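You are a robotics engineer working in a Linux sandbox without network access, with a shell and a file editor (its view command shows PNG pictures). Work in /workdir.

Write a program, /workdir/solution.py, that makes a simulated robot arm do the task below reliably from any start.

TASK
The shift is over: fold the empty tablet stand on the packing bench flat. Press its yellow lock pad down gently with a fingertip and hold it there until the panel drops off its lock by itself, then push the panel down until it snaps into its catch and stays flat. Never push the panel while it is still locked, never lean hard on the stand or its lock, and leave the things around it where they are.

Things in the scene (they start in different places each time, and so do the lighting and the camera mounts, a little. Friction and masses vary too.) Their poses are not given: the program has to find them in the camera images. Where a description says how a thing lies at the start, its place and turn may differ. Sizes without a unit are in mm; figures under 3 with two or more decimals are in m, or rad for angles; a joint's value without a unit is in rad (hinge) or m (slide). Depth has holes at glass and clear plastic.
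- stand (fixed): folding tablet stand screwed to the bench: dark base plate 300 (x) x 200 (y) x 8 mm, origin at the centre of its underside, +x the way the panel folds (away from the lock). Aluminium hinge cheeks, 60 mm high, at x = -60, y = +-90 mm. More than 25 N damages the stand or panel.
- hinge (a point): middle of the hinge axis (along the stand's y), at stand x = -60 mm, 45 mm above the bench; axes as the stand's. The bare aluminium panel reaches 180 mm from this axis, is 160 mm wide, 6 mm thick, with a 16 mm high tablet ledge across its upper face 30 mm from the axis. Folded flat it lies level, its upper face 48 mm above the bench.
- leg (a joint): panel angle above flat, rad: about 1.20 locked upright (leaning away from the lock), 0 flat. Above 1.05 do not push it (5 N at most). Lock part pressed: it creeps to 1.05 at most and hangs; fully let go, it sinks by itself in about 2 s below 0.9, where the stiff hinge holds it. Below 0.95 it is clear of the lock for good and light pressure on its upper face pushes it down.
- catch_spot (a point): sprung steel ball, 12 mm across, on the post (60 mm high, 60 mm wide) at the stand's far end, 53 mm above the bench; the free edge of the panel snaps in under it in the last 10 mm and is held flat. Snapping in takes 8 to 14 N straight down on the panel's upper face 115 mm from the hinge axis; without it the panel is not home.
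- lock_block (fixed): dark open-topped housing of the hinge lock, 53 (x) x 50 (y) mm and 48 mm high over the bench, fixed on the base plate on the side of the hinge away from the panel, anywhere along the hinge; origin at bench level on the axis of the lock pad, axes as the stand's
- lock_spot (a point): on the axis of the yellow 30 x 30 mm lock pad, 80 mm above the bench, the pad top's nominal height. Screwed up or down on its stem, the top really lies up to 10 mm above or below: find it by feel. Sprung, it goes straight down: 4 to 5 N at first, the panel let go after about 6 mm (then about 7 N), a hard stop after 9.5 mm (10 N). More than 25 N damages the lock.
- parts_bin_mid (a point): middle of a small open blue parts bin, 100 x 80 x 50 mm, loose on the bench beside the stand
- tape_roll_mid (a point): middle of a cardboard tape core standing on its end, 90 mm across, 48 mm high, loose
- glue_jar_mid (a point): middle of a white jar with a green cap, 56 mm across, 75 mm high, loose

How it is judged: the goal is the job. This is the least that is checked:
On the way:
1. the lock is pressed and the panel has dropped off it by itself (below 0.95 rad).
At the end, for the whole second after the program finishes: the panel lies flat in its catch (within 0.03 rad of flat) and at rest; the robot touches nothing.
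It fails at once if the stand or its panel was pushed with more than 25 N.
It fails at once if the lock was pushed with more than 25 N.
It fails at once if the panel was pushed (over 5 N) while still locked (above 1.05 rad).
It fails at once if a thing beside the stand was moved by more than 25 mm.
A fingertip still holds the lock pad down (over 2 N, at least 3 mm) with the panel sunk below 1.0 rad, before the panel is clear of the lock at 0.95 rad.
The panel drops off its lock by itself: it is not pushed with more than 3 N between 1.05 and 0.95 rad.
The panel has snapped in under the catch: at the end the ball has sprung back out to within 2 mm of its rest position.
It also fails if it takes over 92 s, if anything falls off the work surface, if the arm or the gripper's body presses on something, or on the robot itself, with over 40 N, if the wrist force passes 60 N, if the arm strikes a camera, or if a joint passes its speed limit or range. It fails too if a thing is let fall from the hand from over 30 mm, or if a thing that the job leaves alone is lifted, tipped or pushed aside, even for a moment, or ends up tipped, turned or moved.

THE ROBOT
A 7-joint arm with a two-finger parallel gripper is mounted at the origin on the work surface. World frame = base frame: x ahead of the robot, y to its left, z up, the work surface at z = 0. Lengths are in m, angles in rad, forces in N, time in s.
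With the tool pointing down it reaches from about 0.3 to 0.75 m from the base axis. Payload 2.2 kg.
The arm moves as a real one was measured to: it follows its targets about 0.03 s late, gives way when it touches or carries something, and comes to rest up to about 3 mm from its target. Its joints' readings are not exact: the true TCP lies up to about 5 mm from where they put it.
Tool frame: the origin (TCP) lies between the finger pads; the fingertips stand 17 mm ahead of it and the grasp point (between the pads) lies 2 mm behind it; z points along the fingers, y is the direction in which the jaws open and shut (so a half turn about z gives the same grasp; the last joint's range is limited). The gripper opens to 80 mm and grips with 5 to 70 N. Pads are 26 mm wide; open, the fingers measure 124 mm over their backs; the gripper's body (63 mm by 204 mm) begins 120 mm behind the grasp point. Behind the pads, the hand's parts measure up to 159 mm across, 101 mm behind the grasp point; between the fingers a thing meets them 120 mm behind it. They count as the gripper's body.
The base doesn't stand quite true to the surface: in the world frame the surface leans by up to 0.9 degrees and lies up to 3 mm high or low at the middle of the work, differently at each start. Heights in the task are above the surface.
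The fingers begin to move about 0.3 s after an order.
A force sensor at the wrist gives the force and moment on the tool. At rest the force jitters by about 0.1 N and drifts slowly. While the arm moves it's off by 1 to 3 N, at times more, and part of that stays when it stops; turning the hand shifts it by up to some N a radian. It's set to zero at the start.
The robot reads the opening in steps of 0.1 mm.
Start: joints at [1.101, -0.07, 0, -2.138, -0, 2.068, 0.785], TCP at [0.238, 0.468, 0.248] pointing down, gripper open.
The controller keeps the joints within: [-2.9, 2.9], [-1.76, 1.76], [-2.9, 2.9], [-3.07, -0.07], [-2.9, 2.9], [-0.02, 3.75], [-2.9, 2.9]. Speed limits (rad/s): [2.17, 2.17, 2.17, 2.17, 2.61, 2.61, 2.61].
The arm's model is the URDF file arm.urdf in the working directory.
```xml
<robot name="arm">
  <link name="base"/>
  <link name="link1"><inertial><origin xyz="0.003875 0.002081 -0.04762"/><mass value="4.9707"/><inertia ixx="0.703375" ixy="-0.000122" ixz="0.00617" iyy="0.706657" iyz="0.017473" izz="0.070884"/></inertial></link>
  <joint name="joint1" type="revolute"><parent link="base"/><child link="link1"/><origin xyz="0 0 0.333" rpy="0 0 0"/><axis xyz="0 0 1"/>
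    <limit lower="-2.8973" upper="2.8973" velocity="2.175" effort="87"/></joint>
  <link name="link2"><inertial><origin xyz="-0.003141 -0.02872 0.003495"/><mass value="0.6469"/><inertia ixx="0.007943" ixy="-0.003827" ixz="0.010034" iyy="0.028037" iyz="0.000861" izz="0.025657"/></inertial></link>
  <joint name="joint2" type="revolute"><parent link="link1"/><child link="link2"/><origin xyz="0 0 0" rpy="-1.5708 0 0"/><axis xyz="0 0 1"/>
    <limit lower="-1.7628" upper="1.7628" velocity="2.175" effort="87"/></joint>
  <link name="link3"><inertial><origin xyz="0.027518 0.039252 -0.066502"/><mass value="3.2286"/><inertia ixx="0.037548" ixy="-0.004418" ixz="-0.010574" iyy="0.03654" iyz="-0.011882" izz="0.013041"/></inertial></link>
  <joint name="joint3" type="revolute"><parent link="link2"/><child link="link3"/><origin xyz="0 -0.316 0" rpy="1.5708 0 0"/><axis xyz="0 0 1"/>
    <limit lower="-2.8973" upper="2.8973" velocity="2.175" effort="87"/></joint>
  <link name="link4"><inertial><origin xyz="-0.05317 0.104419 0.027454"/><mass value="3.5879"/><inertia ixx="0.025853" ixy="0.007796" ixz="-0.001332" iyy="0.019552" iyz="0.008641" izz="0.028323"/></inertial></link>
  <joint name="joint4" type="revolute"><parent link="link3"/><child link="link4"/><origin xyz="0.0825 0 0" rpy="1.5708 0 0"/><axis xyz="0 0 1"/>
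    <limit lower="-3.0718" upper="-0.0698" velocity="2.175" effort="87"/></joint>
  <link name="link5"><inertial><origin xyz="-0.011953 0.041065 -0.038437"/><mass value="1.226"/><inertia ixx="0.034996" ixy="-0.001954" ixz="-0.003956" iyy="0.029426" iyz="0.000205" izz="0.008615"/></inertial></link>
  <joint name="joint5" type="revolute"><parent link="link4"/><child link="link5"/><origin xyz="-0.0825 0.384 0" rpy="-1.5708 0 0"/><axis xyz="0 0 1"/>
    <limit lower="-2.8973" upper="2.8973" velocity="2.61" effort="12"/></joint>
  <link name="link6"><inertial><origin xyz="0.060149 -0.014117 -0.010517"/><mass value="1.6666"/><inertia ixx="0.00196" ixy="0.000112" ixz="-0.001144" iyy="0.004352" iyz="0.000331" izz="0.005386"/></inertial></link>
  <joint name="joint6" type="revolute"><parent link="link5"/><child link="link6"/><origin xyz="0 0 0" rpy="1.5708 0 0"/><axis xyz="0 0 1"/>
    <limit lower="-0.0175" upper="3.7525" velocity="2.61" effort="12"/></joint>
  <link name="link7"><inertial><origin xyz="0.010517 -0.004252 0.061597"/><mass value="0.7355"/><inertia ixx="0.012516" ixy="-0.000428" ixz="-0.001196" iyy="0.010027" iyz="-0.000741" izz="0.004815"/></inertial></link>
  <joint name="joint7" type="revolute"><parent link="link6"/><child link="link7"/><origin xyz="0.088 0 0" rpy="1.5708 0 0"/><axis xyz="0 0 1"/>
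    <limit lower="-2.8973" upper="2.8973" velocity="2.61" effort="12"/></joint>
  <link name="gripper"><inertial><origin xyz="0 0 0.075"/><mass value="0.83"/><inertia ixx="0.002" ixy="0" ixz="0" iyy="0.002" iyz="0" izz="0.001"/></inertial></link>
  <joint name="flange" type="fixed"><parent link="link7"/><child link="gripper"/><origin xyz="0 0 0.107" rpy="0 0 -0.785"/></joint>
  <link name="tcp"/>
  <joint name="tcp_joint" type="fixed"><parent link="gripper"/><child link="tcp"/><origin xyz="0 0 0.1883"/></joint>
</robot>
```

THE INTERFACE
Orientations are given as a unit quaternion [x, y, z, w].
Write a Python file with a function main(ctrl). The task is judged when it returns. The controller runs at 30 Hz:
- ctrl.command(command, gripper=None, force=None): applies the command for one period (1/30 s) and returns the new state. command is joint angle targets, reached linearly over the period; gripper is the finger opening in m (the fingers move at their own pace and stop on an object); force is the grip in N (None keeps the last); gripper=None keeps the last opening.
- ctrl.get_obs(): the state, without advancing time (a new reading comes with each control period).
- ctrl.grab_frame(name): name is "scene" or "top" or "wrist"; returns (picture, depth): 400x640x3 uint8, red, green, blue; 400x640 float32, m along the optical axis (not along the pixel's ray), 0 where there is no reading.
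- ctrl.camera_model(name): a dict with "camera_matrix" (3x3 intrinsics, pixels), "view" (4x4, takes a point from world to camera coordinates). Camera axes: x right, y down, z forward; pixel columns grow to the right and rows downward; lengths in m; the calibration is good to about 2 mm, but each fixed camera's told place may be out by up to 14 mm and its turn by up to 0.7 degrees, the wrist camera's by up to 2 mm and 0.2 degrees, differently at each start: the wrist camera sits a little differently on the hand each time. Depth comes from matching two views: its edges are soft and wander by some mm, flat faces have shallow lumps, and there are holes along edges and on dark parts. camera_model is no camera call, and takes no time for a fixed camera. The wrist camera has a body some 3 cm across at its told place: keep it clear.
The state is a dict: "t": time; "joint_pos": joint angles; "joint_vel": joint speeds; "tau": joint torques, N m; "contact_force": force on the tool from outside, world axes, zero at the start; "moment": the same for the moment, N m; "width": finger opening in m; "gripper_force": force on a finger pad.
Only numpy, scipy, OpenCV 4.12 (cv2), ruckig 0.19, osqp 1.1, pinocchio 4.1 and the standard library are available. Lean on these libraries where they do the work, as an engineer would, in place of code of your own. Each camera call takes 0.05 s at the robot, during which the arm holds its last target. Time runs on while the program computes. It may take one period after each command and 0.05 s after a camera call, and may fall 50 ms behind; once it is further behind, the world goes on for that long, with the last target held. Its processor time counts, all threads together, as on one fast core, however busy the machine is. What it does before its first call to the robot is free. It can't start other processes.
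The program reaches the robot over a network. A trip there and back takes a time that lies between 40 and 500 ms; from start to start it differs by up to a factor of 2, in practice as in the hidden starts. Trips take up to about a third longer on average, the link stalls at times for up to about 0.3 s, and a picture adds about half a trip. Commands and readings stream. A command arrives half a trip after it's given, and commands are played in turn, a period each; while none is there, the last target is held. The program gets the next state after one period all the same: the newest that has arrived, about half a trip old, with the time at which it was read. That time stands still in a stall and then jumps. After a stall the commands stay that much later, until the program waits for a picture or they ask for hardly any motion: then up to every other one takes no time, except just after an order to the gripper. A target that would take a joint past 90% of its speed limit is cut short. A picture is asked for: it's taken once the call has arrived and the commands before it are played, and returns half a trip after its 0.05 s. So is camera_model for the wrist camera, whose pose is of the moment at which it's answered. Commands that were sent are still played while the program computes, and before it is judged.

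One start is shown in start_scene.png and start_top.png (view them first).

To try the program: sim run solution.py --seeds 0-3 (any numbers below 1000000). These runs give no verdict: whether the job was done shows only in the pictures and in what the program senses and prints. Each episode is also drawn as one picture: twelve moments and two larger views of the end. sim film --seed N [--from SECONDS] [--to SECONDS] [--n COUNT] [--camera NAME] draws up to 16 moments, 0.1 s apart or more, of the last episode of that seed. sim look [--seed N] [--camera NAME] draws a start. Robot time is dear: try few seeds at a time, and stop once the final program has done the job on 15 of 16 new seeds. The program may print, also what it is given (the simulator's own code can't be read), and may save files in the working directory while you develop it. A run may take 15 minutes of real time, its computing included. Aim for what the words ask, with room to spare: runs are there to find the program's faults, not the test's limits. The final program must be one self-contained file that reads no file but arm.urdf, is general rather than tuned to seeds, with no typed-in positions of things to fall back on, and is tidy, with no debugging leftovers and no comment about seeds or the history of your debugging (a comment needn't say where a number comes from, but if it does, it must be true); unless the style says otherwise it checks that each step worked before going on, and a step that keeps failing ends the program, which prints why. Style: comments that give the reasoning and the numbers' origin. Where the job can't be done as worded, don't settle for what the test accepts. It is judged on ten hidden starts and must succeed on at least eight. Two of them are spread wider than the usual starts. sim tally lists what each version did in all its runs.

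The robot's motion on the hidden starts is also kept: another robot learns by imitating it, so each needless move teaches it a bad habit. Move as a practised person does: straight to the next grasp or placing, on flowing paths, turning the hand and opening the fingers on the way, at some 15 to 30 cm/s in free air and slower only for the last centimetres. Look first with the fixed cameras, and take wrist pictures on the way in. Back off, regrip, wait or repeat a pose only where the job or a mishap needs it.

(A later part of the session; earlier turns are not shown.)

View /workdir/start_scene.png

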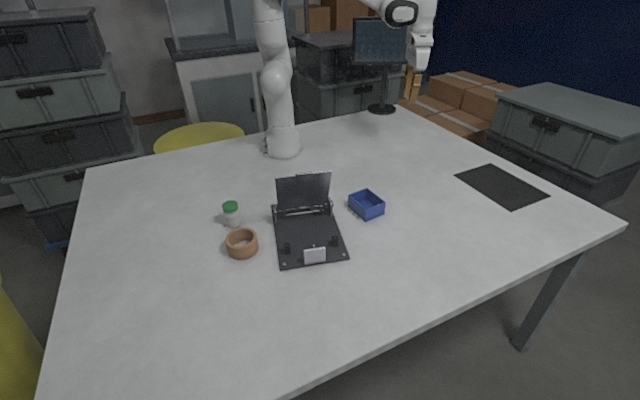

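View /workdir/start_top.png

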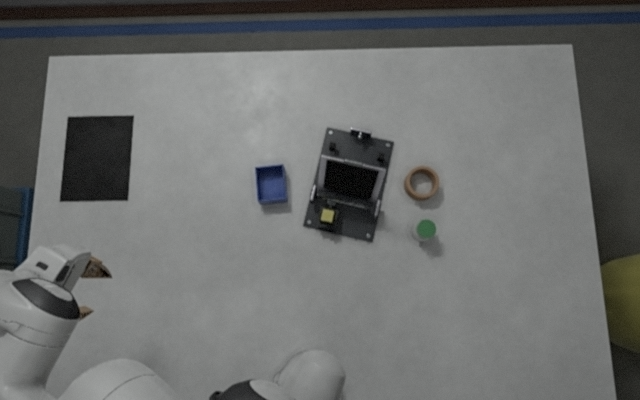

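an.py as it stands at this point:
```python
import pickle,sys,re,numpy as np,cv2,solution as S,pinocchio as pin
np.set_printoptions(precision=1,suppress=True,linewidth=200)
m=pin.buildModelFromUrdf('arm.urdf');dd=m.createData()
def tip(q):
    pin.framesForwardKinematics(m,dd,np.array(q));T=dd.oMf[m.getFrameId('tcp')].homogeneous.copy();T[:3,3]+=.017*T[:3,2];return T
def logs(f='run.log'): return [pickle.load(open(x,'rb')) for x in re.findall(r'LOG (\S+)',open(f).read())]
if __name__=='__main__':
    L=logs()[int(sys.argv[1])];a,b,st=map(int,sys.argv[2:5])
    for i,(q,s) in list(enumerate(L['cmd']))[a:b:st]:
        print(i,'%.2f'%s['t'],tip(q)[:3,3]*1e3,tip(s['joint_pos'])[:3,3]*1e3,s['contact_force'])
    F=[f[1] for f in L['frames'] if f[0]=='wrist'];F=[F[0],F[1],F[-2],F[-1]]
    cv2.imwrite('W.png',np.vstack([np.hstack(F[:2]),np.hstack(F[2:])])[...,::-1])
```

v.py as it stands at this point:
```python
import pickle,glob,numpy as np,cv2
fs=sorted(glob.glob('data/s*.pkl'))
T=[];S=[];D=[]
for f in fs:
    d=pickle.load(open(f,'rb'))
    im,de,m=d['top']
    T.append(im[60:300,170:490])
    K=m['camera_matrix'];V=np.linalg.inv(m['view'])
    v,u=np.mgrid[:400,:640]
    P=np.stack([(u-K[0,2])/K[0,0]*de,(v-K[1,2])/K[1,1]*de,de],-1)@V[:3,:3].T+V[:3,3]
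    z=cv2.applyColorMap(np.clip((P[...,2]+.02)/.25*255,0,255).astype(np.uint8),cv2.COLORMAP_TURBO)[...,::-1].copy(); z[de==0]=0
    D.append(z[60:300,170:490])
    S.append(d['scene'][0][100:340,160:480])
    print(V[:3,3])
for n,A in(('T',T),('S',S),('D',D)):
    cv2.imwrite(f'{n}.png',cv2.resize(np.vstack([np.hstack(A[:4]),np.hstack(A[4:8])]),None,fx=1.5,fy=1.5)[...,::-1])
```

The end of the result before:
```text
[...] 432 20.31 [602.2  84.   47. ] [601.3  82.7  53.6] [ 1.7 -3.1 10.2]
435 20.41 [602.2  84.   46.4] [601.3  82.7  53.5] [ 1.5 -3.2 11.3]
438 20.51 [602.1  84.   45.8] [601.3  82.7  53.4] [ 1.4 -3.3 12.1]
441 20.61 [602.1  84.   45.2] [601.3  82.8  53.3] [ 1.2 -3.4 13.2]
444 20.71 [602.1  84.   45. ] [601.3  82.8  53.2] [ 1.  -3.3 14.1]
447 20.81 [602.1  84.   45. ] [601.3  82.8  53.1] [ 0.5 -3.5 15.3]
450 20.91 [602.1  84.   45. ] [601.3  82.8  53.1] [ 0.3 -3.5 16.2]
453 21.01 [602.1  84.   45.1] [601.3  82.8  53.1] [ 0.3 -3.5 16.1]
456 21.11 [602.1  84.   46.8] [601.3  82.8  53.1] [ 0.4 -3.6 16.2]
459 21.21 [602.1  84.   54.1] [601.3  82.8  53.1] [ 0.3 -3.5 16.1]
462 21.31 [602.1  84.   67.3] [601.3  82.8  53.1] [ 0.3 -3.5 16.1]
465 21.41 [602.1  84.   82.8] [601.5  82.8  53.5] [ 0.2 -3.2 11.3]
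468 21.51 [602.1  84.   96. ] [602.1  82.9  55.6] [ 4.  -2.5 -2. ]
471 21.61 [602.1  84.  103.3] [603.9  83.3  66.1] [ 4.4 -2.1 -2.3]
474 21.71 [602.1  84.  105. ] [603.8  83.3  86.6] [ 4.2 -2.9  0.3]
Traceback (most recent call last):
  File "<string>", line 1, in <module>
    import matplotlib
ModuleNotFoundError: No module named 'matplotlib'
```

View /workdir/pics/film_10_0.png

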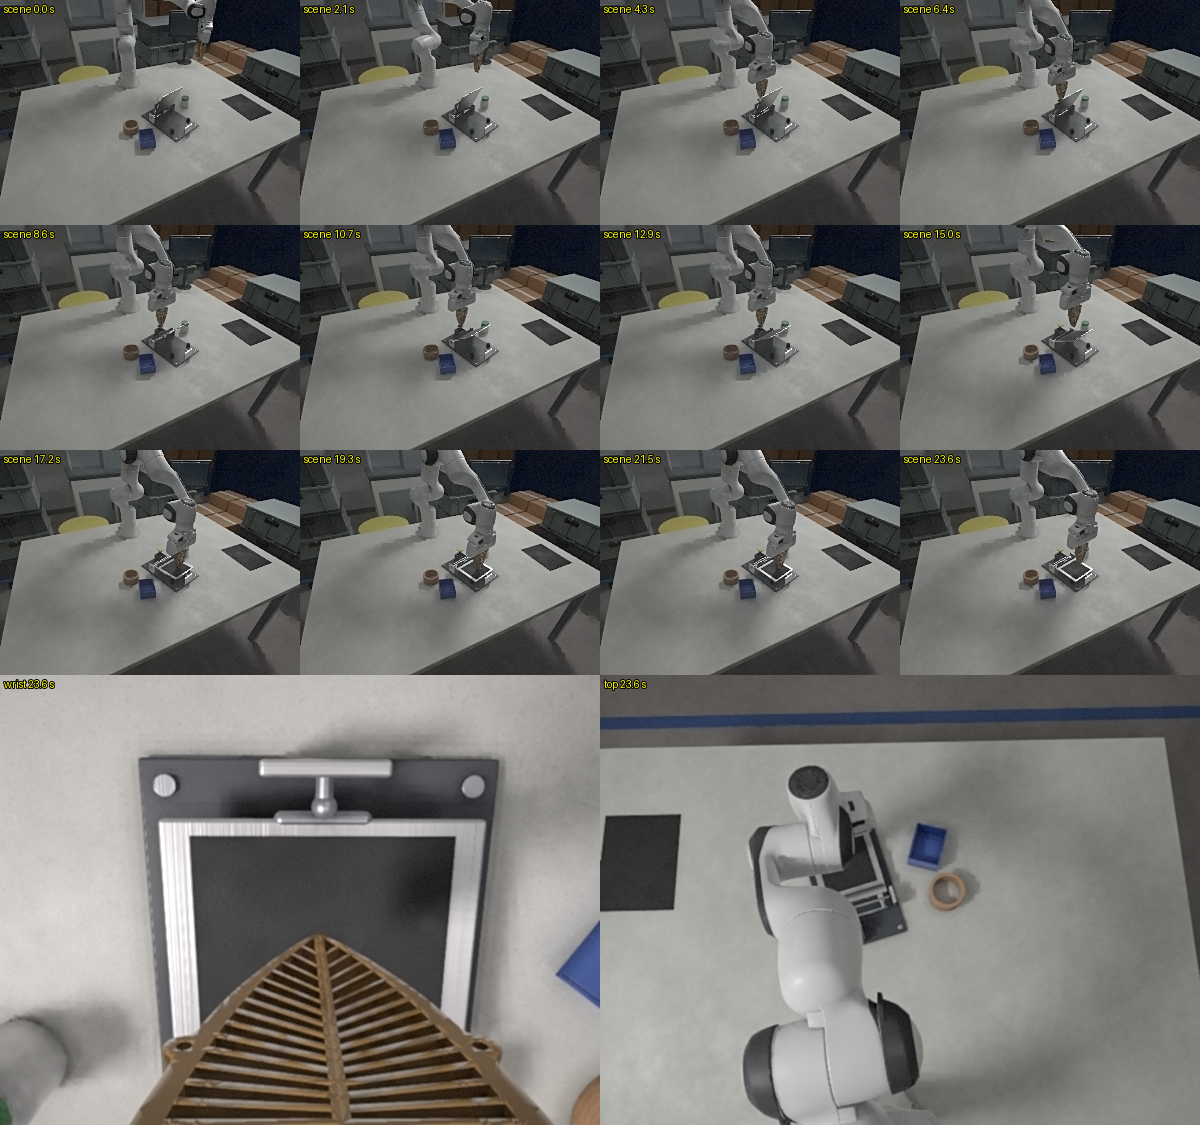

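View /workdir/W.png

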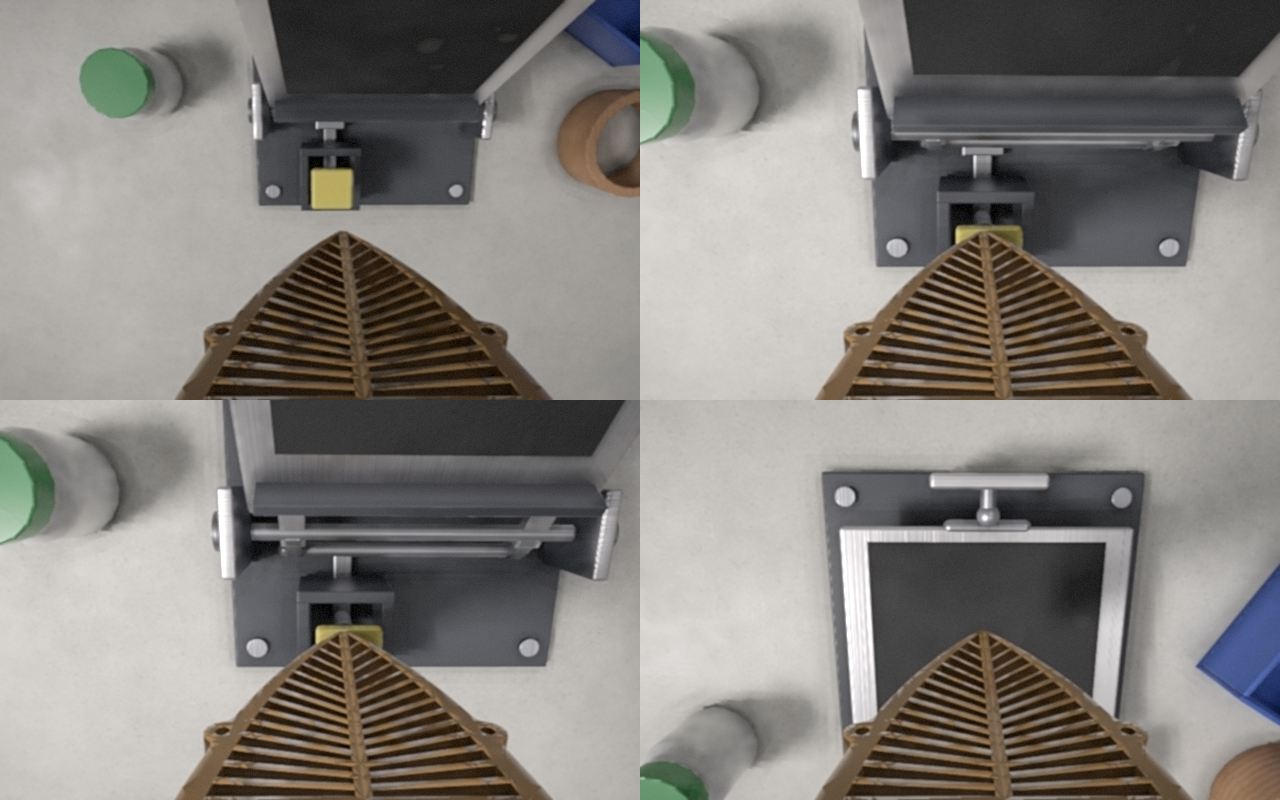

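```bash
cd /workdir; cat > an2.py <<'E'
from an import *
np.set_printoptions(precision=4)
for L in logs():
    cam,o=L['models']['wrist'];M=np.linalg.inv(cam['view']@tip(o['joint_pos']))
    t=L['models']['top'][0];f=L['frames'][0]
    s=S.find_stand(f[1],S.point_cloud(f[2],t['camera_matrix'],np.linalg.inv(t['view'])));print(s.local(s.pad))
    W=[f for f in L['frames'] if f[0]=='wrist'];Z=[]
    for i,f in enumerate(W):
        P=S.point_cloud(f[2],cam['camera_matrix'],tip(f[3]['joint_pos'])@M)
        if i==0: s=S.refine_stand(s,f[1],P)
        l=s.local(P);r=np.hypot(l[...,0],l[...,2]);a=np.arctan2(l[...,2],l[...,0])-np.arcsin(.003/np.maximum(r,.003))
        k=(abs(l[...,1])<.075)&(r>.048)&(r<.17)&(a>-.1)&(a<1.35)
        print('%.2f'%f[3]['t'],k.sum(),np.percentile(a[k],[5,25,50,75,95]),r[k].max().round(3))
        if i in(0,1,6,7):
            z=cv2.applyColorMap(np.nan_to_num(np.clip((l[...,2]+.05)/.2*255,0,255)).astype(np.uint8),cv2.COLORMAP_TURBO);z[k]//=2;Z.append(z)
cv2.imwrite('W.png',np.vstack([np.hstack(Z[:2]),np.hstack(Z[2:])]))
E
python an2.py; python an.py 1 90 1000 4
```

```bash
cd /workdir; python an2.py >/dev/null; cp W.png W2.png
```

View /workdir/W2.png

```text
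angle 1.1892441333123234
[-0.0526  0.0334  0.0404]
angle 1.1965856926929872
refine [-0.0014 -0.0192  0.9998] [-0.0078  0.0035  0.0049] [-0.0085  0.0018  0.008 ] -0.0029676371112610234 [-0.0535  0.0322  0.0437] 1792
3.11 24934 [1.1888 1.1945 1.1973 1.1998 1.2038] 0.163
7.78 30555 [0.9098 0.9204 0.9266 0.9326 0.9418] 0.086
8.71 26195 [0.8096 0.821  0.8281 0.8349 0.8454] 0.079
9.63 23706 [0.7493 0.7611 0.7684 0.7758 0.7863] 0.076
10.56 22341 [0.7141 0.7266 0.7342 0.7415 0.7523] 0.074
11.48 21571 [0.6943 0.7069 0.7146 0.7223 0.7336] 0.073
12.41 21110 [0.6833 0.6959 0.7037 0.7111 0.7219] 0.073
22.14 35588 [0.001  0.0071 0.0113 0.0163 0.5373] 0.17
angle 1.1851251052776033
[-0.0518 -0.0036  0.023 ]
angle 1.1961340461432486
refine [ 0.0128 -0.0093  0.9999] [ 0.0101 -0.0125  0.003 ] [ 0.0094 -0.0149  0.0051] -0.0082466064380734 [-0.0535 -0.0057  0.0252] 1734
2.52 21706 [1.1885 1.1937 1.1967 1.1996 1.2043] 0.148
7.25 32413 [0.8882 0.902  0.9088 0.915  0.9238] 0.08
8.06 26177 [0.7825 0.7965 0.8043 0.8114 0.8214] 0.073
8.87 22871 [0.7149 0.7296 0.738  0.7456 0.7565] 0.071
9.68 20951 [0.6725 0.6873 0.6962 0.7044 0.7158] 0.068
10.49 19876 [0.6468 0.6614 0.6704 0.6787 0.6904] 0.068
11.30 19276 [0.6301 0.6456 0.6543 0.6627 0.6744] 0.067
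20.98 35500 [-0.0055  0.0012  0.0054  0.0103  0.5458] 0.17
90 3.85 [394.7 171.7  79.9] [394.3 171.4  80.3] [-2.1 -0.3 -0.1]
94 3.98 [394.7 171.7  78.9] [394.4 171.4  80.4] [-2.2 -0.5  0.1]
98 4.12 [394.7 171.7  77.8] [394.  171.2  80. ] [-2.1 -0.5  0.1]
102 4.25 [394.7 171.7  76.7] [393.9 171.2  78.9] [-2.3 -0.9 -0.1]
106 4.38 [394.7 171.7  75.7] [394.  171.2  77.7] [-2.4 -0.4 -0.1]
110 4.52 [394.7 171.7  74.6] [394.  171.2  76.7] [-2.1 -0.8 -0.1]
114 4.65 [394.7 171.7  73.5] [393.9 171.2  75.7] [-2.2 -1.   0.2]
118 4.78 [394.7 171.7  72.5] [394.  171.2  74.6] [-2.2 -0.7  0. ]
122 4.92 [394.7 171.7  71.4] [394.  171.2  73.5] [-2.2 -0.8  0.1]
126 5.05 [394.7 171.7  70.3] [394.1 171.3  72.7] [-2.9 -1.   2.6]
130 5.17 [394.7 171.7  69.3] [394.1 171.2  72.6] [-3.  -1.   3.4]
134 5.32 [394.7 171.7  68.2] [394.1 171.3  72.3] [-3.4 -1.1  5.3]
138 5.45 [394.7 171.7  67.1] [394.1 171.3  71.3] [-3.6 -1.5  5.5]
142 5.58 [394.7 171.7  66.1] [394.1 171.3  70.3] [-3.7 -1.3  5.8]
146 5.72 [394.7 171.7  65. ] [394.1 171.3  69.2] [-3.7 -1.3  5.1]
150 5.85 [394.7 171.7  63.9] [394.2 171.3  68.1] [-3.7 -1.5  5.7]
154 5.98 [394.7 171.7  62.9] [394.2 171.3  67.3] [-4.3 -1.6  6.5]
158 6.12 [394.7 171.7  61.8] [394.2 171.3  66.6] [-4.  -1.4  7. ]
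162 6.25 [394.7 171.7  60.7] [394.2 171.3  65.6] [-4.3 -1.3  7.7]
166 6.38 [394.7 171.7  59.7] [394.2 171.3  64.7] [-4.6 -1.6  7.9]
170 6.52 [394.7 171.7  58.6] [394.2 171.3  63.9] [-4.3 -1.9  8.5]
174 6.65 [394.7 171.7  57.5] [394.2 171.3  62.9] [-4.3 -1.7  9.1]
178 6.78 [394.7 171.7  56.5] [394.3 171.4  62.5] [-5.4 -2.1 11.7]
182 7.63 [394.7 171.7  55.7] [394.5 171.4  62.2] [-6.7 -2.5 17.5]
186 8.47 [394.7 171.7  55.7] [394.5 171.4  62.2] [-6.6 -2.6 17.5]
190 9.32 [394.7 171.7  55.7] [394.5 171.4  62.2] [-6.7 -2.5 17.5]
194 10.88 [394.7 171.7  55.7] [394.4 171.4  62.2] [-6.6 -2.6 17.6]
198 11.72 [394.7 171.7  55.7] [394.5 171.4  62.2] [-6.6 -2.6 17.6]
202 11.86 [394.7 171.7  56.5] [394.5 171.4  62.2] [-6.6 -2.6 17.6]
206 11.99 [395.2 172.   65.3] [394.5 171.4  62.2] [-6.5 -2.7 17.6]
210 12.12 [399.7 175.   85.1] [394.6 171.5  62.3] [-6.6 -2.8 15.3]
214 12.26 [409.9 181.7 108.2] [394.9 171.6  66.8] [-6.1 -1.9  4.6]
218 12.39 [423.6 190.6 128.8] [402.3 175.3  88. ] [-1.9 -1.5 -0.4]
222 12.53 [439.8 201.2 146.7] [413.3 182.4 114.1] [-2.9 -1.   1.4]
226 12.66 [458.4 213.2 161. ] [426.8 191.8 133.9] [-2.5 -1.1  1. ]
230 12.79 [477.  225.  168.7] [443.4 202.5 150.6] [-2.7 -1.5  0.6]
234 12.93 [487.8 231.7 168.4] [462.5 214.8 164. ] [-1.4 -0.6  1.5]
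238 13.06 [491.6 233.9 166.6] [480.7 226.4 169.9] [-1.7  0.1  0.9]
242 13.19 [494.5 235.7 164.4] [490.2 232.  166.4] [-1.6 -0.  -0.1]
246 13.32 [497.3 237.4 162.1] [491.6 232.8 164.9] [-2.  -0.5 -0.1]
250 13.46 [500.1 239.  159.8] [493.7 234.3 164.4] [-2.3 -0.9  0.7]
254 13.59 [502.8 240.7 157.3] [497.  236.2 160.7] [-2.3 -1.2 -0.4]
258 13.72 [505.4 242.3 154.7] [499.9 237.8 158.4] [-2.2 -0.7 -0.3]
262 13.86 [508.  243.8 152.1] [502.3 239.4 156.5] [-2.2 -0.6 -0.3]
266 13.99 [510.5 245.3 149.4] [505.  241.  153.5] [-1.8 -0.9  0.1]
270 14.12 [515.3 248.3 143.7] [507.6 242.6 150.9] [-2.2 -0.7  0.1]
274 14.26 [519.8 251.  137.7] [510.2 244.2 148.1] [-2.7 -1.3  1. ]
278 14.39 [524.  253.6 131.4] [515.  247.1 142.2] [-2.4 -1.   0.6]
282 14.53 [527.9 256.  124.8] [519.9 250.1 135. ] [-2.4 -0.4 -0.3]
286 14.66 [531.4 258.2 118. ] [523.9 252.5 129.3] [-2.  -0.9  0.2]
290 14.79 [534.7 260.2 111. ] [527.6 254.9 122.8] [-1.7 -1.1  0.2]
294 14.93 [537.5 262.  103.7] [531.2 257.1 115.6] [-2.3 -0.9  0.1]
298 15.06 [540.  263.6  96.3] [534.2 259.  108.8] [-2.4 -0.7  1.1]
302 15.19 [542.2 265.   88.7] [536.9 260.6 102.2] [-2.6 -1.3  0.8]
306 15.32 [543.9 266.2  81. ] [539.5 262.1  94.6] [-2.2 -1.4  1. ]
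310 15.46 [545.3 267.1  73.2] [541.7 263.5  87. ] [-2.3 -1.5  1.6]
314 15.59 [546.2 267.8  65.3] [543.4 264.5  79.5] [-2.5 -1.3  1.5]
318 15.72 [546.3 267.9  64.5] [544.8 265.4  71.7] [-2.2 -1.2  1.4]
322 15.86 [546.4 267.9  63.7] [545.9 266.1  64.4] [-2.3 -1.4  0.7]
326 15.99 [546.5 268.   62.9] [546.3 266.4  63.2] [-2.3 -1.   0.2]
330 16.12 [546.5 268.   62.1] [546.2 266.8  63.3] [-2.5 -1.   0.2]
334 16.26 [546.6 268.1  61.3] [546.1 266.8  62.9] [-2.  -0.8  1.1]
338 16.39 [546.6 268.1  60.5] [546.2 266.8  62.4] [-2.  -0.9  1.1]
342 16.52 [546.7 268.2  59.7] [546.3 266.9  61.6] [-2.1 -0.8  0.9]
346 16.66 [546.8 268.2  58.9] [546.3 266.9  60.7] [-2.1 -0.7  1.2]
350 16.79 [546.8 268.3  58.1] [546.4 267.   60. ] [-2.2 -0.9  1.9]
354 16.93 [546.8 268.3  57.3] [546.4 267.   59.9] [-2.4 -1.   2.6]
358 17.06 [546.9 268.3  56.5] [546.5 267.   59.7] [-2.8 -1.3  4.2]
362 17.19 [546.9 268.4  55.7] [546.5 267.   59.5] [-3.1 -1.2  5.2]
366 17.32 [546.9 268.4  54.9] [546.5 267.   59.4] [-3.4 -1.5  6.4]
370 17.46 [547.  268.4  54.1] [546.5 267.   59.2] [-3.5 -1.6  7.9]
374 17.59 [547.  268.4  53.3] [546.5 267.   58.8] [-3.5 -1.4  8. ]
378 17.73 [547.  268.5  52.5] [546.6 267.   57.7] [-3.3 -1.   7.4]
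382 17.86 [547.  268.5  51.7] [546.7 267.1  56.4] [-2.6 -1.   6.5]
386 17.99 [547.  268.5  50.9] [546.8 267.1  54.6] [-2.6 -1.   3.8]
390 18.12 [547.  268.5  50.1] [546.8 267.2  52.1] [-1.7 -0.9  0.7]
394 18.26 [547.  268.5  49.3] [546.4 267.1  49.9] [-1.9 -0.9 -0.2]
398 18.39 [547.  268.6  48.5] [546.6 267.2  49.9] [-2.  -1.   0.1]
402 18.52 [547.  268.6  47.7] [546.7 267.2  49.5] [-2.7 -1.1  1.9]
406 18.66 [547.  268.6  46.9] [546.6 267.2  49.4] [-2.6 -1.2  2.6]
410 18.79 [547.  268.6  46.1] [546.6 267.2  49.3] [-3.  -1.3  3.8]
414 18.93 [547.  268.6  45.3] [546.6 267.2  49.1] [-3.2 -1.5  5.2]
418 19.06 [547.  268.6  44.5] [546.7 267.2  49. ] [-3.5 -1.8  6.5]
422 19.19 [546.9 268.6  43.7] [546.7 267.2  48.9] [-3.7 -1.9  7.9]
426 19.32 [546.9 268.6  42.9] [546.7 267.2  48.8] [-4.  -2.2  9.2]
430 19.46 [546.9 268.6  42.1] [546.7 267.2  48.7] [-4.2 -2.3 10.6]
434 19.59 [546.9 268.6  41.7] [546.6 267.2  48.6] [-4.6 -2.6 11.9]
438 19.73 [546.9 268.6  41.7] [546.7 267.2  48.5] [-5.  -2.6 13.2]
442 19.86 [546.9 268.6  41.7] [546.6 267.2  48.5] [-5.  -2.7 13.5]
446 19.99 [546.9 268.6  43.5] [546.6 267.2  48.4] [-5.  -2.7 13.5]
450 20.12 [546.9 268.6  54.6] [546.7 267.2  48.5] [-5.1 -2.7 13.5]
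454 20.26 [546.9 268.6  74.3] [546.9 267.3  48.9] [-5.1 -2.6  8.1]
458 20.39 [546.9 268.6  92.6] [548.  267.9  53.7] [-2.  -1.  -2.2]
462 20.52 [546.9 268.6 100.9] [548.8 268.3  76.8] [-1.7 -0.3  0.1]
```

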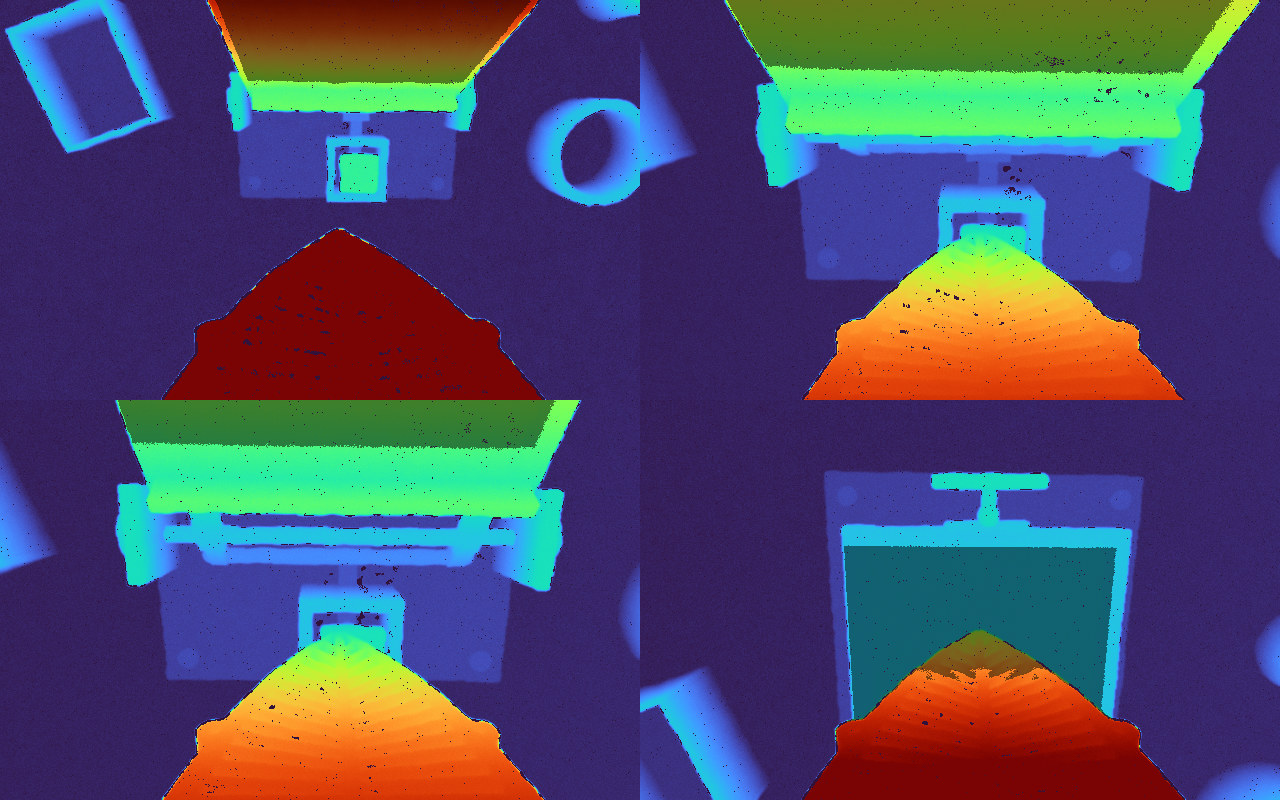

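```bash
cd /workdir; cat > solution.py <<'E'
"""Fold the tablet stand flat: hold its lock pad down, then push the panel into its catch.

The shut fingers serve as one fingertip. The hand points straight down throughout, with its
narrow side (tool x) along the stand's x: so its body and its camera clear the upright panel,
and the camera, which sits on the +x side, watches the panel while the pad is held.

Readings can be most of a second older than the commands that answer them, so no contact relies
on a quick stop. The arm gives way like a spring (measured: 1.8 to 2.5 N/mm downwards), and each
stroke ends at a depth at which that spring gives a gentle force.

Units: m, rad, N, s.
"""
from dataclasses import dataclass

import cv2
import numpy as np
import pinocchio as pin
from ruckig import InputParameter, Ruckig, Trajectory
from scipy import ndimage
from scipy.interpolate import BPoly
from scipy.spatial.transform import Rotation

DT = 1 / 30
UP = np.array([0.0, 0.0, 1.0])

# Sizes given in the task.
HINGE_HEIGHT = 0.045
PANEL_WIDTH = 0.160
PANEL_HALF_THICKNESS = 0.003
LOCKED_ANGLE = 1.20
FLAT_TOLERANCE = 0.03
TIP_AHEAD = 0.017           # fingertips ahead of the TCP
TIP_HALF_WIDTH = 0.013      # half a finger pad, along tool x

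# Speeds: brisk in free air, slow only where something is about to resist.
FREE_SPEED = 0.28
NEAR_SPEED = 0.20           # the short moves above the stand
FOLD_SPEED = 0.10           # swinging the free panel, which takes only a few N
FEEL_SPEED = 0.015          # 0.7 s of delay is then 10 mm, less than the stroke on the pad
SEAT_SPEED = 0.004          # against something rigid, 0.7 s of delay then adds 7 N at most
ACCELERATION, JERK = 0.7, 5.0
TURN_SPEED = 1.2            # rad/s, under half of the wrist's limit

TRAVEL_HEIGHT = 0.240       # fingertip over the bench; the upright panel reaches about 0.215
SHUT = 0.001                # the fingers act as one but do not squeeze each other

TOUCH_FORCE = 3.0           # under the pad's 4 N preload, over the sensor's error in a slow move
PRESS_LIMIT = 15.0          # over anything the job needs (12 N), well under the harmful 25 N
COLLISION_FORCE = 18.0      # PRESS_LIMIT plus the sensor's error in a fast move

# The pad should sink 8 mm, midway between letting go (6) and its hard stop (9.5). It then
# pushes back with about 8.5 N, to which the arm gives way by some 3.5 mm.
PAD_STROKE = 0.0115
CLEAR_ANGLE = 0.91          # clear for good at 0.95; the rest is room for the camera's error

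# Pushing at 145 mm turns the catch's 8 to 14 N (at 115 mm) into 6 to 11 N, and leaves 35 mm
# to the panel's free edge.
PUSH_RADIUS = 0.145
CATCH_ANGLE = 0.11          # the panel was measured to meet the ball at 0.075


class Failure(Exception):
    """A step did not work; the message says why."""


# ------------------------------------------------------------------------------------ seeing

@dataclass
class Stand:
    """The stand in the world: the middle of its hinge, its axes (columns) and its pad's top."""
    hinge: np.ndarray
    axes: np.ndarray
    pad: np.ndarray = None

    @property
    def yaw(self):
        return np.arctan2(self.axes[1, 0], self.axes[0, 0])

    def local(self, points):
        """x, y, z of world points from the hinge, in the stand's axes."""
        return np.moveaxis((points - self.hinge) @ self.axes, -1, 0)

    def push_point(self, angle):
        """Where the fingertip's middle is when its leading corner rests on the panel."""
        c, s = np.cos(angle), np.sin(angle)
        x = PUSH_RADIUS * c - PANEL_HALF_THICKNESS * s - TIP_HALF_WIDTH
        z = PUSH_RADIUS * s + PANEL_HALF_THICKNESS * c
        return self.hinge + self.axes @ [x, 0.0, z]


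def point_cloud(depth, intrinsics, pose):
    """A 3D point for each pixel of a camera at the given pose; NaN where there is no depth."""
    v, u = np.indices(depth.shape)
    x = (u - intrinsics[0, 2]) / intrinsics[0, 0] * depth
    y = (v - intrinsics[1, 2]) / intrinsics[1, 1] * depth
    points = np.stack([x, y, depth], -1) @ pose[:3, :3].T + pose[:3, 3]
    points[depth <= 0] = np.nan
    return points


def fit_plane(points, what):
    """Centre, upward normal and inliers of a plane, dropping strays in ever tighter rounds."""
    points = inliers = points[::1 + len(points) // 4000]    # a few thousand points are plenty
    for tolerance in (0.015, 0.008, 0.005, 0.004, 0.004):
        if len(inliers) < 100:
            raise Failure(f"too little of the {what} is in view")
        centre = inliers.mean(0)
        normal = np.linalg.eigh(np.cov(inliers.T))[1][:, 0]
        inliers = points[abs((points - centre) @ normal) < tolerance]
    return centre, normal * np.sign(normal[2]), inliers


def patches(mask):
    """The connected patches of a mask, largest first."""
    labels, _ = ndimage.label(mask)
    for index in np.argsort(-np.bincount(labels.ravel())[1:]):
        yield labels == index + 1


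def stand_from_panel(points, bench, up):
    """The stand, from points on its upright panel: the lean gives the direction of folding,
    and the hinge lies where the panel's mid-plane comes down to the hinge's height."""
    centre, normal, inliers = fit_plane(points, "panel")
    angle = np.arccos(normal @ up)
    y = np.cross(normal, up) / np.sin(angle)
    x = np.cross(y, up)
    right, left = np.percentile(inliers @ y, [1, 99])
    if abs(angle - LOCKED_ANGLE) > 0.15 or abs(left - right - PANEL_WIDTH) > 0.04:
        raise Failure("what is in view does not look like the upright panel")
    middle = centre - PANEL_HALF_THICKNESS * normal
    rise = (middle - bench) @ up - HINGE_HEIGHT
    hinge = middle - rise * (up + x / np.tan(angle))
    hinge += y * ((left + right) / 2 - hinge @ y)
    return Stand(hinge, np.column_stack([x, y, up]))


def find_pad(stand, picture, points):
    """The middle of the pad's top: the yellow patch behind the hinge, above the lock's housing."""
    x, y, z = stand.local(points)
    behind = (x > -0.10) & (x < -0.02) & (abs(y) < 0.10) & (z > 0.008) & (z < 0.06)
    # The pad's hue is about 25 and its saturation about 95; all else on the stand is grey.
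    hsv = cv2.cvtColor(cv2.blur(picture, (3, 3)), cv2.COLOR_RGB2HSV)
    yellow = cv2.inRange(hsv, (12, 50, 40), (42, 255, 255)) > 0
    patch = next(patches(behind & yellow), None)
    if patch is None or patch.sum() < 20:       # it covers some 100 pixels from the top camera
        raise Failure("the yellow lock pad is not in view")
    pad = points[patch]
    level = pad[:, 2] - np.percentile(pad[:, 2], 50, method="nearest")
    return pad[abs(level) < 0.003].mean(0)      # leaves out its sides and soft edges


def survey(ctrl):
    """The stand as the top camera sees it: good to a centimetre or two."""
    camera = ctrl.camera_model("top")
    picture, depth = ctrl.grab_frame("top")
    points = point_cloud(depth, camera["camera_matrix"], np.linalg.inv(camera["view"]))
    reach = np.hypot(points[..., 0], points[..., 1])
    in_reach = (reach > 0.2) & (reach < 0.9)
    bench, up, _ = fit_plane(points[in_reach & (abs(points[..., 2]) < 0.04)], "bench")
    height = (points - bench) @ up
    # The panel alone fills the band above the loose things (75 mm) and below the fingers.
    # Closing bridges the depth holes in its dark face.
    tall = in_reach & (height > 0.10) & (height < 0.20)
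    for patch in patches(ndimage.binary_closing(tall, iterations=2)):
        if patch.sum() < 100:
            break
        try:
            stand = stand_from_panel(points[patch & tall], bench, up)
            stand.pad = find_pad(stand, picture, points)
        except Failure:
            continue
        # The bench's height is known better (z = 0) than this camera's.
        height_error = (stand.hinge[2] - HINGE_HEIGHT) * UP
        return Stand(stand.hinge - height_error, stand.axes, stand.pad - height_error)
    raise Failure("the top camera shows no upright stand with a yellow pad")


def refine(rough, picture, points):
    """The stand as the wrist camera sees it. That camera moves with the fingers, so most of
    the error in the joints' readings cancels."""
    x, y, z = rough.local(points)
    beside_plate = (abs(y) > 0.125) | (x < -0.115)
    bench, up, _ = fit_plane(points[beside_plate & (abs(z + HINGE_HEIGHT) < 0.015)], "bench")
    above_ledge = (x > -0.01) & (abs(y) < 0.11) & (z > 0.06) & (z < 0.155)
    stand = stand_from_panel(points[above_ledge], bench, up)
    stand.pad = find_pad(stand, picture, points)
    return stand


def panel_angle(stand, points):
    """The panel's angle above flat: the median bearing of its face from the hinge axis."""
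    x, y, z = stand.local(points[::2, ::2])
    radius = np.hypot(x, z)
    # Beyond the ledge, short of the free edge, and above the base plate.
    face = (radius > 0.048) & (radius < 0.17) & (abs(y) < 0.07) & (x > 0) & (z > -0.015)
    if face.sum() < 100:
        raise Failure("too little of the panel is in view to tell its angle")
    bearing = np.arctan2(z[face], x[face]) - np.arcsin(PANEL_HALF_THICKNESS / radius[face])
    return np.median(bearing)


# ------------------------------------------------------------------------------------ moving

def curve(*controls):
    """Points along the Bezier curve with these control points."""
    return BPoly(np.array(controls)[:, None, :], [0, 1])(np.linspace(0, 1, 100))


def timed(path, speed, start_speed=0.0, end_speed=0.0):
    """One row per control period along a path (x, y, z and perhaps yaw), with limited jerk."""
    distance = np.r_[0, np.cumsum(np.linalg.norm(np.diff(path[:, :3], axis=0), axis=1))]
    move = InputParameter(1)
    move.current_velocity = [start_speed]
    move.target_position, move.target_velocity = [distance[-1]], [end_speed]
    move.max_velocity, move.max_acceleration, move.max_jerk = [speed], [ACCELERATION], [JERK]
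    profile = Trajectory(1)
    Ruckig(1).calculate(move, profile)
    times = np.linspace(0, profile.duration, max(1, round(profile.duration / DT)) + 1)[1:]
    along = [profile.at_time(t)[0][0] for t in times]
    return np.column_stack([np.interp(along, distance, column) for column in path.T])


class Arm:
    """Moves the fingertip with the hand pointing down, and keeps the newest readings."""

    # Joint 3 stays where it starts: that keeps the elbow up and makes the solution unique.
    MOVING_JOINTS = [0, 1, 3, 4, 5, 6]

    def __init__(self, ctrl):
        self.model = pin.buildModelFromUrdf("arm.urdf")
        self.data = self.model.createData()
        self.frame = self.model.getFrameId("tcp")
        self.ctrl = ctrl
        camera = ctrl.camera_model("wrist")
        self.state = ctrl.get_obs()
        self.q = np.array(self.state["joint_pos"])
        pose = self.tip_pose(self.q)
        self.target = pose[:3, 3]
        self.yaw = np.arctan2(pose[1, 0], pose[0, 0])
        self.force_zero = np.zeros(3)
        # Asking once for the camera's place on the hand saves a round trip at every picture.
        self.intrinsics = camera["camera_matrix"]
        self.camera_mount = np.linalg.inv(camera["view"] @ pose)

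    def tip_pose(self, q):
        pin.framesForwardKinematics(self.model, self.data, np.asarray(q))
        pose = self.data.oMf[self.frame].homogeneous.copy()
        pose[:3, 3] += TIP_AHEAD * pose[:3, 2]
        return pose

    @property
    def tip_height(self):
        return self.tip_pose(self.state["joint_pos"])[2, 3]

    @property
    def force(self):
        return self.state["contact_force"] - self.force_zero

    def zero_force(self):
        self.force_zero = np.array(self.state["contact_force"])

    def solve(self, tip, yaw):
        """Joint angles for a fingertip place, by Newton steps from the last command."""
        rotation = Rotation.from_euler("xz", [np.pi, yaw]).as_matrix()
        q = self.q.copy()
        for _ in range(10):
            jacobian = pin.computeFrameJacobian(self.model, self.data, q, self.frame,
                                                pin.LOCAL_WORLD_ALIGNED)
            tcp = pin.updateFramePlacement(self.model, self.data, self.frame)
            error = np.r_[tip + TIP_AHEAD * UP - tcp.translation,
                          pin.log3(rotation @ tcp.rotation.T)]
            if np.linalg.norm(error) < 1e-6:
                if np.all((q > self.model.lowerPositionLimit + 0.02)
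                          & (q < self.model.upperPositionLimit - 0.02)):
                    return q
                break
            q[self.MOVING_JOINTS] += np.linalg.solve(jacobian[:, self.MOVING_JOINTS], error)
        raise Failure(f"the arm cannot reach {np.round(tip, 3)}")

    def step(self, tip, gripper=None):
        self.q = self.solve(tip, self.yaw)
        self.target = tip
        self.state = self.ctrl.command(self.q, gripper)

    def lower(self, speed):
        self.step(self.target - speed * DT * UP)

    def follow(self, rows, gripper=None):
        for row in rows:
            if len(row) > 3:
                self.yaw = row[3]
            self.step(row[:3], gripper)
            gripper = None      # one order is enough
            if np.linalg.norm(self.force) > COLLISION_FORCE:
                raise Failure(f"unexpected resistance of {np.linalg.norm(self.force):.0f} N")

    def lift(self):
        """Straight up, off whatever is touched: so there is no check of the force here."""
        for tip in timed(curve(self.target, self.target + 0.05 * UP), NEAR_SPEED):
            self.step(tip)

    def look(self):
        """The wrist picture and its points in the world, without the robot's own fingers.
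        The picture waits for all commands, so the state that comes with it is up to date."""
        picture, depth = self.ctrl.grab_frame("wrist")
        self.state = self.ctrl.get_obs()
        points = point_cloud(depth, self.intrinsics, self.camera_mount)
        points[(points[..., 2] < 0) & (abs(points[..., 0]) < 0.025)] = np.nan
        pose = self.tip_pose(self.state["joint_pos"])
        return picture, points @ pose[:3, :3].T + pose[:3, 3]


# ----------------------------------------------------------------------------------- the job

def retried(step, tries=3):
    """The result of a step that only looks; a poor picture is taken again."""
    for _ in range(tries - 1):
        try:
            return step()
        except Failure as reason:
            print(f"Looking again: {reason}.")
    return step()


def approach(arm, rough):
    """Go straight to above the pad, turning and shutting the hand on the way, and look."""
    above = np.r_[rough.pad[:2], TRAVEL_HEIGHT]
    turn = (rough.yaw - arm.yaw + np.pi) % (2 * np.pi) - np.pi
    distance = np.linalg.norm(above - arm.target)
    speed = distance / max(distance / FREE_SPEED, abs(turn) / TURN_SPEED)
    path = curve(np.r_[arm.target, arm.yaw], np.r_[above, arm.yaw + turn])
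    arm.follow(timed(path, speed), gripper=SHUT)
    stand = retried(lambda: refine(rough, *arm.look()))
    arm.zero_force()    # turning shifts the sensor's zero, and the hand turns no more
    return stand


def press_pad(arm, stand):
    """Find the pad's top by feel and press it in, in one stroke."""
    # The wrist camera has the top to 2 or 3 mm, so feeling starts 8 mm above it.
    start = stand.pad + 0.008 * UP
    arm.follow(timed(curve(arm.target, start + 0.06 * UP, start), NEAR_SPEED, end_speed=FEEL_SPEED))
    # The top is the last height at which nothing was felt. Measuring the stroke from there
    # forgets false touches, and bounds the force however late the readings come.
    top = start[2]
    deadline = arm.state["t"] + 6.0
    while arm.state["t"] < deadline and top > stand.pad[2] - 0.012:
        touching = arm.force[2] > TOUCH_FORCE
        if not touching:
            top = min(start[2], arm.tip_height)
        to_go = arm.target[2] - (top - PAD_STROKE)
        if arm.force[2] > PRESS_LIMIT or (touching and to_go < 0.0002):
            return
        arm.lower(np.clip(to_go / 0.1, 0, FEEL_SPEED))      # eases off over the last 0.1 s
    raise Failure("the lock pad was not felt where it was seen")


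def hold_until_clear(arm, stand):
    """Hold the pad and watch the panel sink; returns its angle once it is clear of the lock."""
    last_angle, last_progress = LOCKED_ANGLE, arm.state["t"]
    deadline = arm.state["t"] + 20.0
    while arm.state["t"] < deadline:
        angle = retried(lambda: panel_angle(stand, arm.look()[1]))
        if angle < CLEAR_ANGLE:
            return angle
        if angle < last_angle - 0.03:
            last_angle, last_progress = angle, arm.state["t"]
        elif arm.state["t"] > last_progress + 1.0 and arm.force[2] < PRESS_LIMIT - 3.0:
            # A panel that hangs means a pad only part pressed; 1.2 mm more adds 3 N at most.
            print(f"The panel hangs at {angle:.2f} rad: pressing the pad a little deeper.")
            for _ in range(round(0.0012 / SEAT_SPEED / DT)):
                arm.lower(SEAT_SPEED)
            last_progress = arm.state["t"]
    raise Failure(f"the panel stays at {angle:.2f} rad with {arm.force[2]:.0f} N on the pad")


def swing_down(arm, stand, angle):
    """Rise off the pad, curve over onto the panel's face and swing it down to its catch.
    The fingertip follows the panel's own arc, so it does not scrape along the face."""
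    arc = np.array([stand.push_point(a) for a in np.linspace(angle, CATCH_ANGLE, 60)])
    heading = (arc[1] - arc[0]) / np.linalg.norm(arc[1] - arc[0])
    over = curve(arm.target, arm.target + 0.06 * UP, arc[0] - 0.05 * heading, arc[0])
    arm.follow(timed(over, NEAR_SPEED, end_speed=FOLD_SPEED))
    arm.follow(timed(arc, FOLD_SPEED, start_speed=FOLD_SPEED, end_speed=FEEL_SPEED))


def snap_in(arm, stand):
    """Press straight down until the panel has passed the ball and is felt to rest on its stops."""
    flat = stand.push_point(0.0)[2]
    # Aiming 10 mm under the flat panel would be about 20 N: the stroke never goes further.
    while arm.target[2] > flat - 0.010 and arm.force[2] < PRESS_LIMIT:
        # The ball resists most about 9 mm above flat; from 5 mm down the panel is past it.
        past_ball = arm.tip_height < flat + 0.005
        if past_ball and arm.force[2] > TOUCH_FORCE and arm.target[2] < flat - 0.001:
            return
        arm.lower(np.clip((arm.target[2] - flat) / 0.1, SEAT_SPEED, FEEL_SPEED))


def fold(arm, stand, angle):
    """Push the freed panel home, let go, and check that it stays flat."""
    swing_down(arm, stand, angle)
    for tries_left in (2, 1, 0):
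        snap_in(arm, stand)
        arm.lift()
        angle = retried(lambda: panel_angle(stand, arm.look()[1]))
        if abs(angle) < FLAT_TOLERANCE:
            return angle
        if tries_left:
            print(f"The panel is still at {angle:.3f} rad: pressing it again.")
            arm.follow(timed(curve(arm.target, stand.push_point(CATCH_ANGLE)), FOLD_SPEED,
                             end_speed=FEEL_SPEED))
    raise Failure(f"the panel does not stay in its catch (it is at {angle:.3f} rad)")


def main(ctrl):
    arm = Arm(ctrl)
    try:
        stand = approach(arm, retried(lambda: survey(ctrl)))
        press_pad(arm, stand)
        angle = hold_until_clear(arm, stand)
        print(f"The panel has sunk to {angle:.2f} rad with {arm.force[2]:.1f} N on the pad.")
        angle = fold(arm, stand, angle)
        print(f"Done: the panel stays in its catch, at {angle:.3f} rad.")
    except Failure as reason:
        print(f"Stopped: {reason}.")
        if arm.target[2] < TRAVEL_HEIGHT - 0.02:    # do not stay leaning on the stand
            arm.lift()
E
cat > off.py <<'E'
import pickle,glob,numpy as np,solution as S,time
for f in sorted(glob.glob('data/s*.pkl')):
    d=pickle.load(open(f,'rb'))
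    class C:
        def camera_model(s,n): return d[n][2]
        def grab_frame(s,n): return d[n][:2]
    t=time.time();s=S.survey(C());print(s.hinge.round(3),round(s.yaw,2),s.local(s.pad).round(3),time.time()-t)
E
python off.py
cat > an3.py <<'E'
from an import *
for L in logs():
    cam,o=L['models']['wrist'];M=np.linalg.inv(cam['view']@tip(o['joint_pos']))
    class C:
        def camera_model(s,n): return L['models'][n][0]
        def grab_frame(s,n): return L['frames'][0][1:3]
    s=S.survey(C());W=[f for f in L['frames'] if f[0]=='wrist']
    P=lambda f:S.point_cloud(f[2],cam['camera_matrix'],tip(f[3]['joint_pos'])@M)
    s=S.refine(s,W[0][1],P(W[0]));F0=W[0][3]['contact_force']
    z=np.array([tip(c[1]['joint_pos'])[2,3] for c in L['cmd']]);F=np.array([c[1]['contact_force']-F0 for c in L['cmd']]);n=np.linalg.norm(F,axis=1)
    a,b=W[0][4],W[1][4];i=max(k for k in range(a,b) if F[k,2]<3);flat=s.push_point(0)[2]
    zh=tip(W[-2][3]['joint_pos'])[2,3];ii=np.arange(len(z));arc=(ii>b+25)&(z>flat+.016)&(ii<b+np.argmin(z[b:]));end=(ii>b+25)&(z<flat+.016)
    print('xy',(s.hinge[:2]*1e3).round(),'yaw %.0f padH %.0f'%(np.degrees(s.yaw),45+1e3*s.local(s.pad)[2]),'felt-seen %.1f depth %.1f F %.1f'%((z[i]-s.pad[2])*1e3,(z[i]-zh)*1e3,(W[-2][3]['contact_force']-F0)[2]),
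      'F0z %.1f'%F0[2],'arcF %.1f snapF %.1f seatF %.1f flaterr %.1f'%(n[arc].max(),F[end&(z>flat+.005),2].max(),F[end&(z<flat+.005),2].max(),(z[b:].min()-flat)*1e3),'g %.1f %.4f'%(L['cmd'][-1][1]['gripper_force'],L['cmd'][-1][1]['width']),' '.join('%.2f'%S.panel_angle(s,P(f)) for f in W[1:-1]))
E
cat solution.py wrap.txt > dev.py; sim run dev.py --seeds 2-5 | tee run.log; python an3.py
```

```text
[0.535 0.046 0.045] -0.16 [-0.056  0.018  0.037] 0.06362152099609375
[0.429 0.217 0.045] 0.54 [-0.054 -0.005  0.025] 0.03249931335449219
[ 0.513 -0.102  0.045] 0.27 [-0.055 -0.003  0.026] 0.028593778610229492
[0.488 0.046 0.045] 0.28 [-0.053  0.031  0.042] 0.03272581100463867
[0.463 0.152 0.045] 0.34 [-0.053 -0.01   0.043] 0.031029939651489258
[0.463 0.019 0.045] -0.62 [-0.054  0.032  0.033] 0.030182361602783203
[ 0.494 -0.043  0.045] -0.37 [-0.054 -0.007  0.033] 0.02852153778076172
[ 0.495 -0.012  0.045] -0.19 [-0.052  0.011  0.025] 0.03300642967224121
seed 2: ran (13.62 s, 0.06 s of it while the program computed)
  peaks (forces smoothed over 0.04 s; joint_speed as a share of its limit): {'wrist_N': 8.27, 'joint_speed': 0.33}
  printed:
    The panel has sunk to 0.87 rad with 8.3 N on the pad.
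    Done: the panel stays in its catch, at 0.006 rad.
    LOG data/r1799220762646050269.pkl
seed 3: ran (16.03 s, 0.06 s of it while the program computed)
  peaks (forces smoothed over 0.04 s; joint_speed as a share of its limit): {'wrist_N': 8.23, 'joint_speed': 0.33}
  printed:
    The panel has sunk to 0.88 rad with 8.2 N on the pad.
    Done: the panel stays in its catch, at -0.009 rad.
    LOG data/r1799220764147683113.pkl
seed 4: ran (14.22 s)
  peaks (forces smoothed over 0.04 s; joint_speed as a share of its limit): {'wrist_N': 8.33, 'joint_speed': 0.34}
  printed:
    The panel has sunk to 0.88 rad with 7.9 N on the pad.
    Done: the panel stays in its catch, at 0.004 rad.
    LOG data/r1799220762288626373.pkl
seed 5: ran (13.52 s, 0.06 s of it while the program computed)
  peaks (forces smoothed over 0.04 s; joint_speed as a share of its limit): {'wrist_N': 8.41, 'joint_speed': 0.34}
  printed:
    The panel has sunk to 0.87 rad with 7.9 N on the pad.
    Done: the panel stays in its catch, at -0.004 rad.
    LOG data/r1799220762504397498.pkl
seed 2 drawn, picture: /workdir/pics/film_14_2.png
seed 3 drawn, picture: /workdir/pics/film_14_3.png
seed 4 drawn, picture: /workdir/pics/film_14_4.png
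seed 5 drawn, picture: /workdir/pics/film_14_5.png
4 run
xy [524.  48.] yaw -9 padH 83 felt-seen 0.5 depth 8.0 F 8.3 F0z -0.1 arcF 2.9 snapF 7.4 seatF 8.0 flaterr 0.8 g 0.0 0.0009 1.07 0.99 0.93 0.87
xy [517. -87.] yaw 15 padH 72 felt-seen -1.8 depth 8.2 F 8.2 F0z -0.3 arcF 2.4 snapF 8.0 seatF 5.7 flaterr -3.0 g 0.0 0.0009 1.11 1.03 0.97 0.92 0.88
xy [507. -39.] yaw -21 padH 81 felt-seen 1.3 depth 8.2 F 7.9 F0z 0.2 arcF 2.7 snapF 7.7 seatF 7.8 flaterr 1.3 g 0.0 0.0009 1.08 1.01 0.96 0.91 0.88
xy [466. 157.] yaw 20 padH 90 felt-seen 0.0 depth 8.2 F 7.9 F0z 0.0 arcF 3.0 snapF 7.6 seatF 5.0 flaterr -0.3 g 0.0 0.0009 1.09 1.02 0.96 0.91 0.87
```

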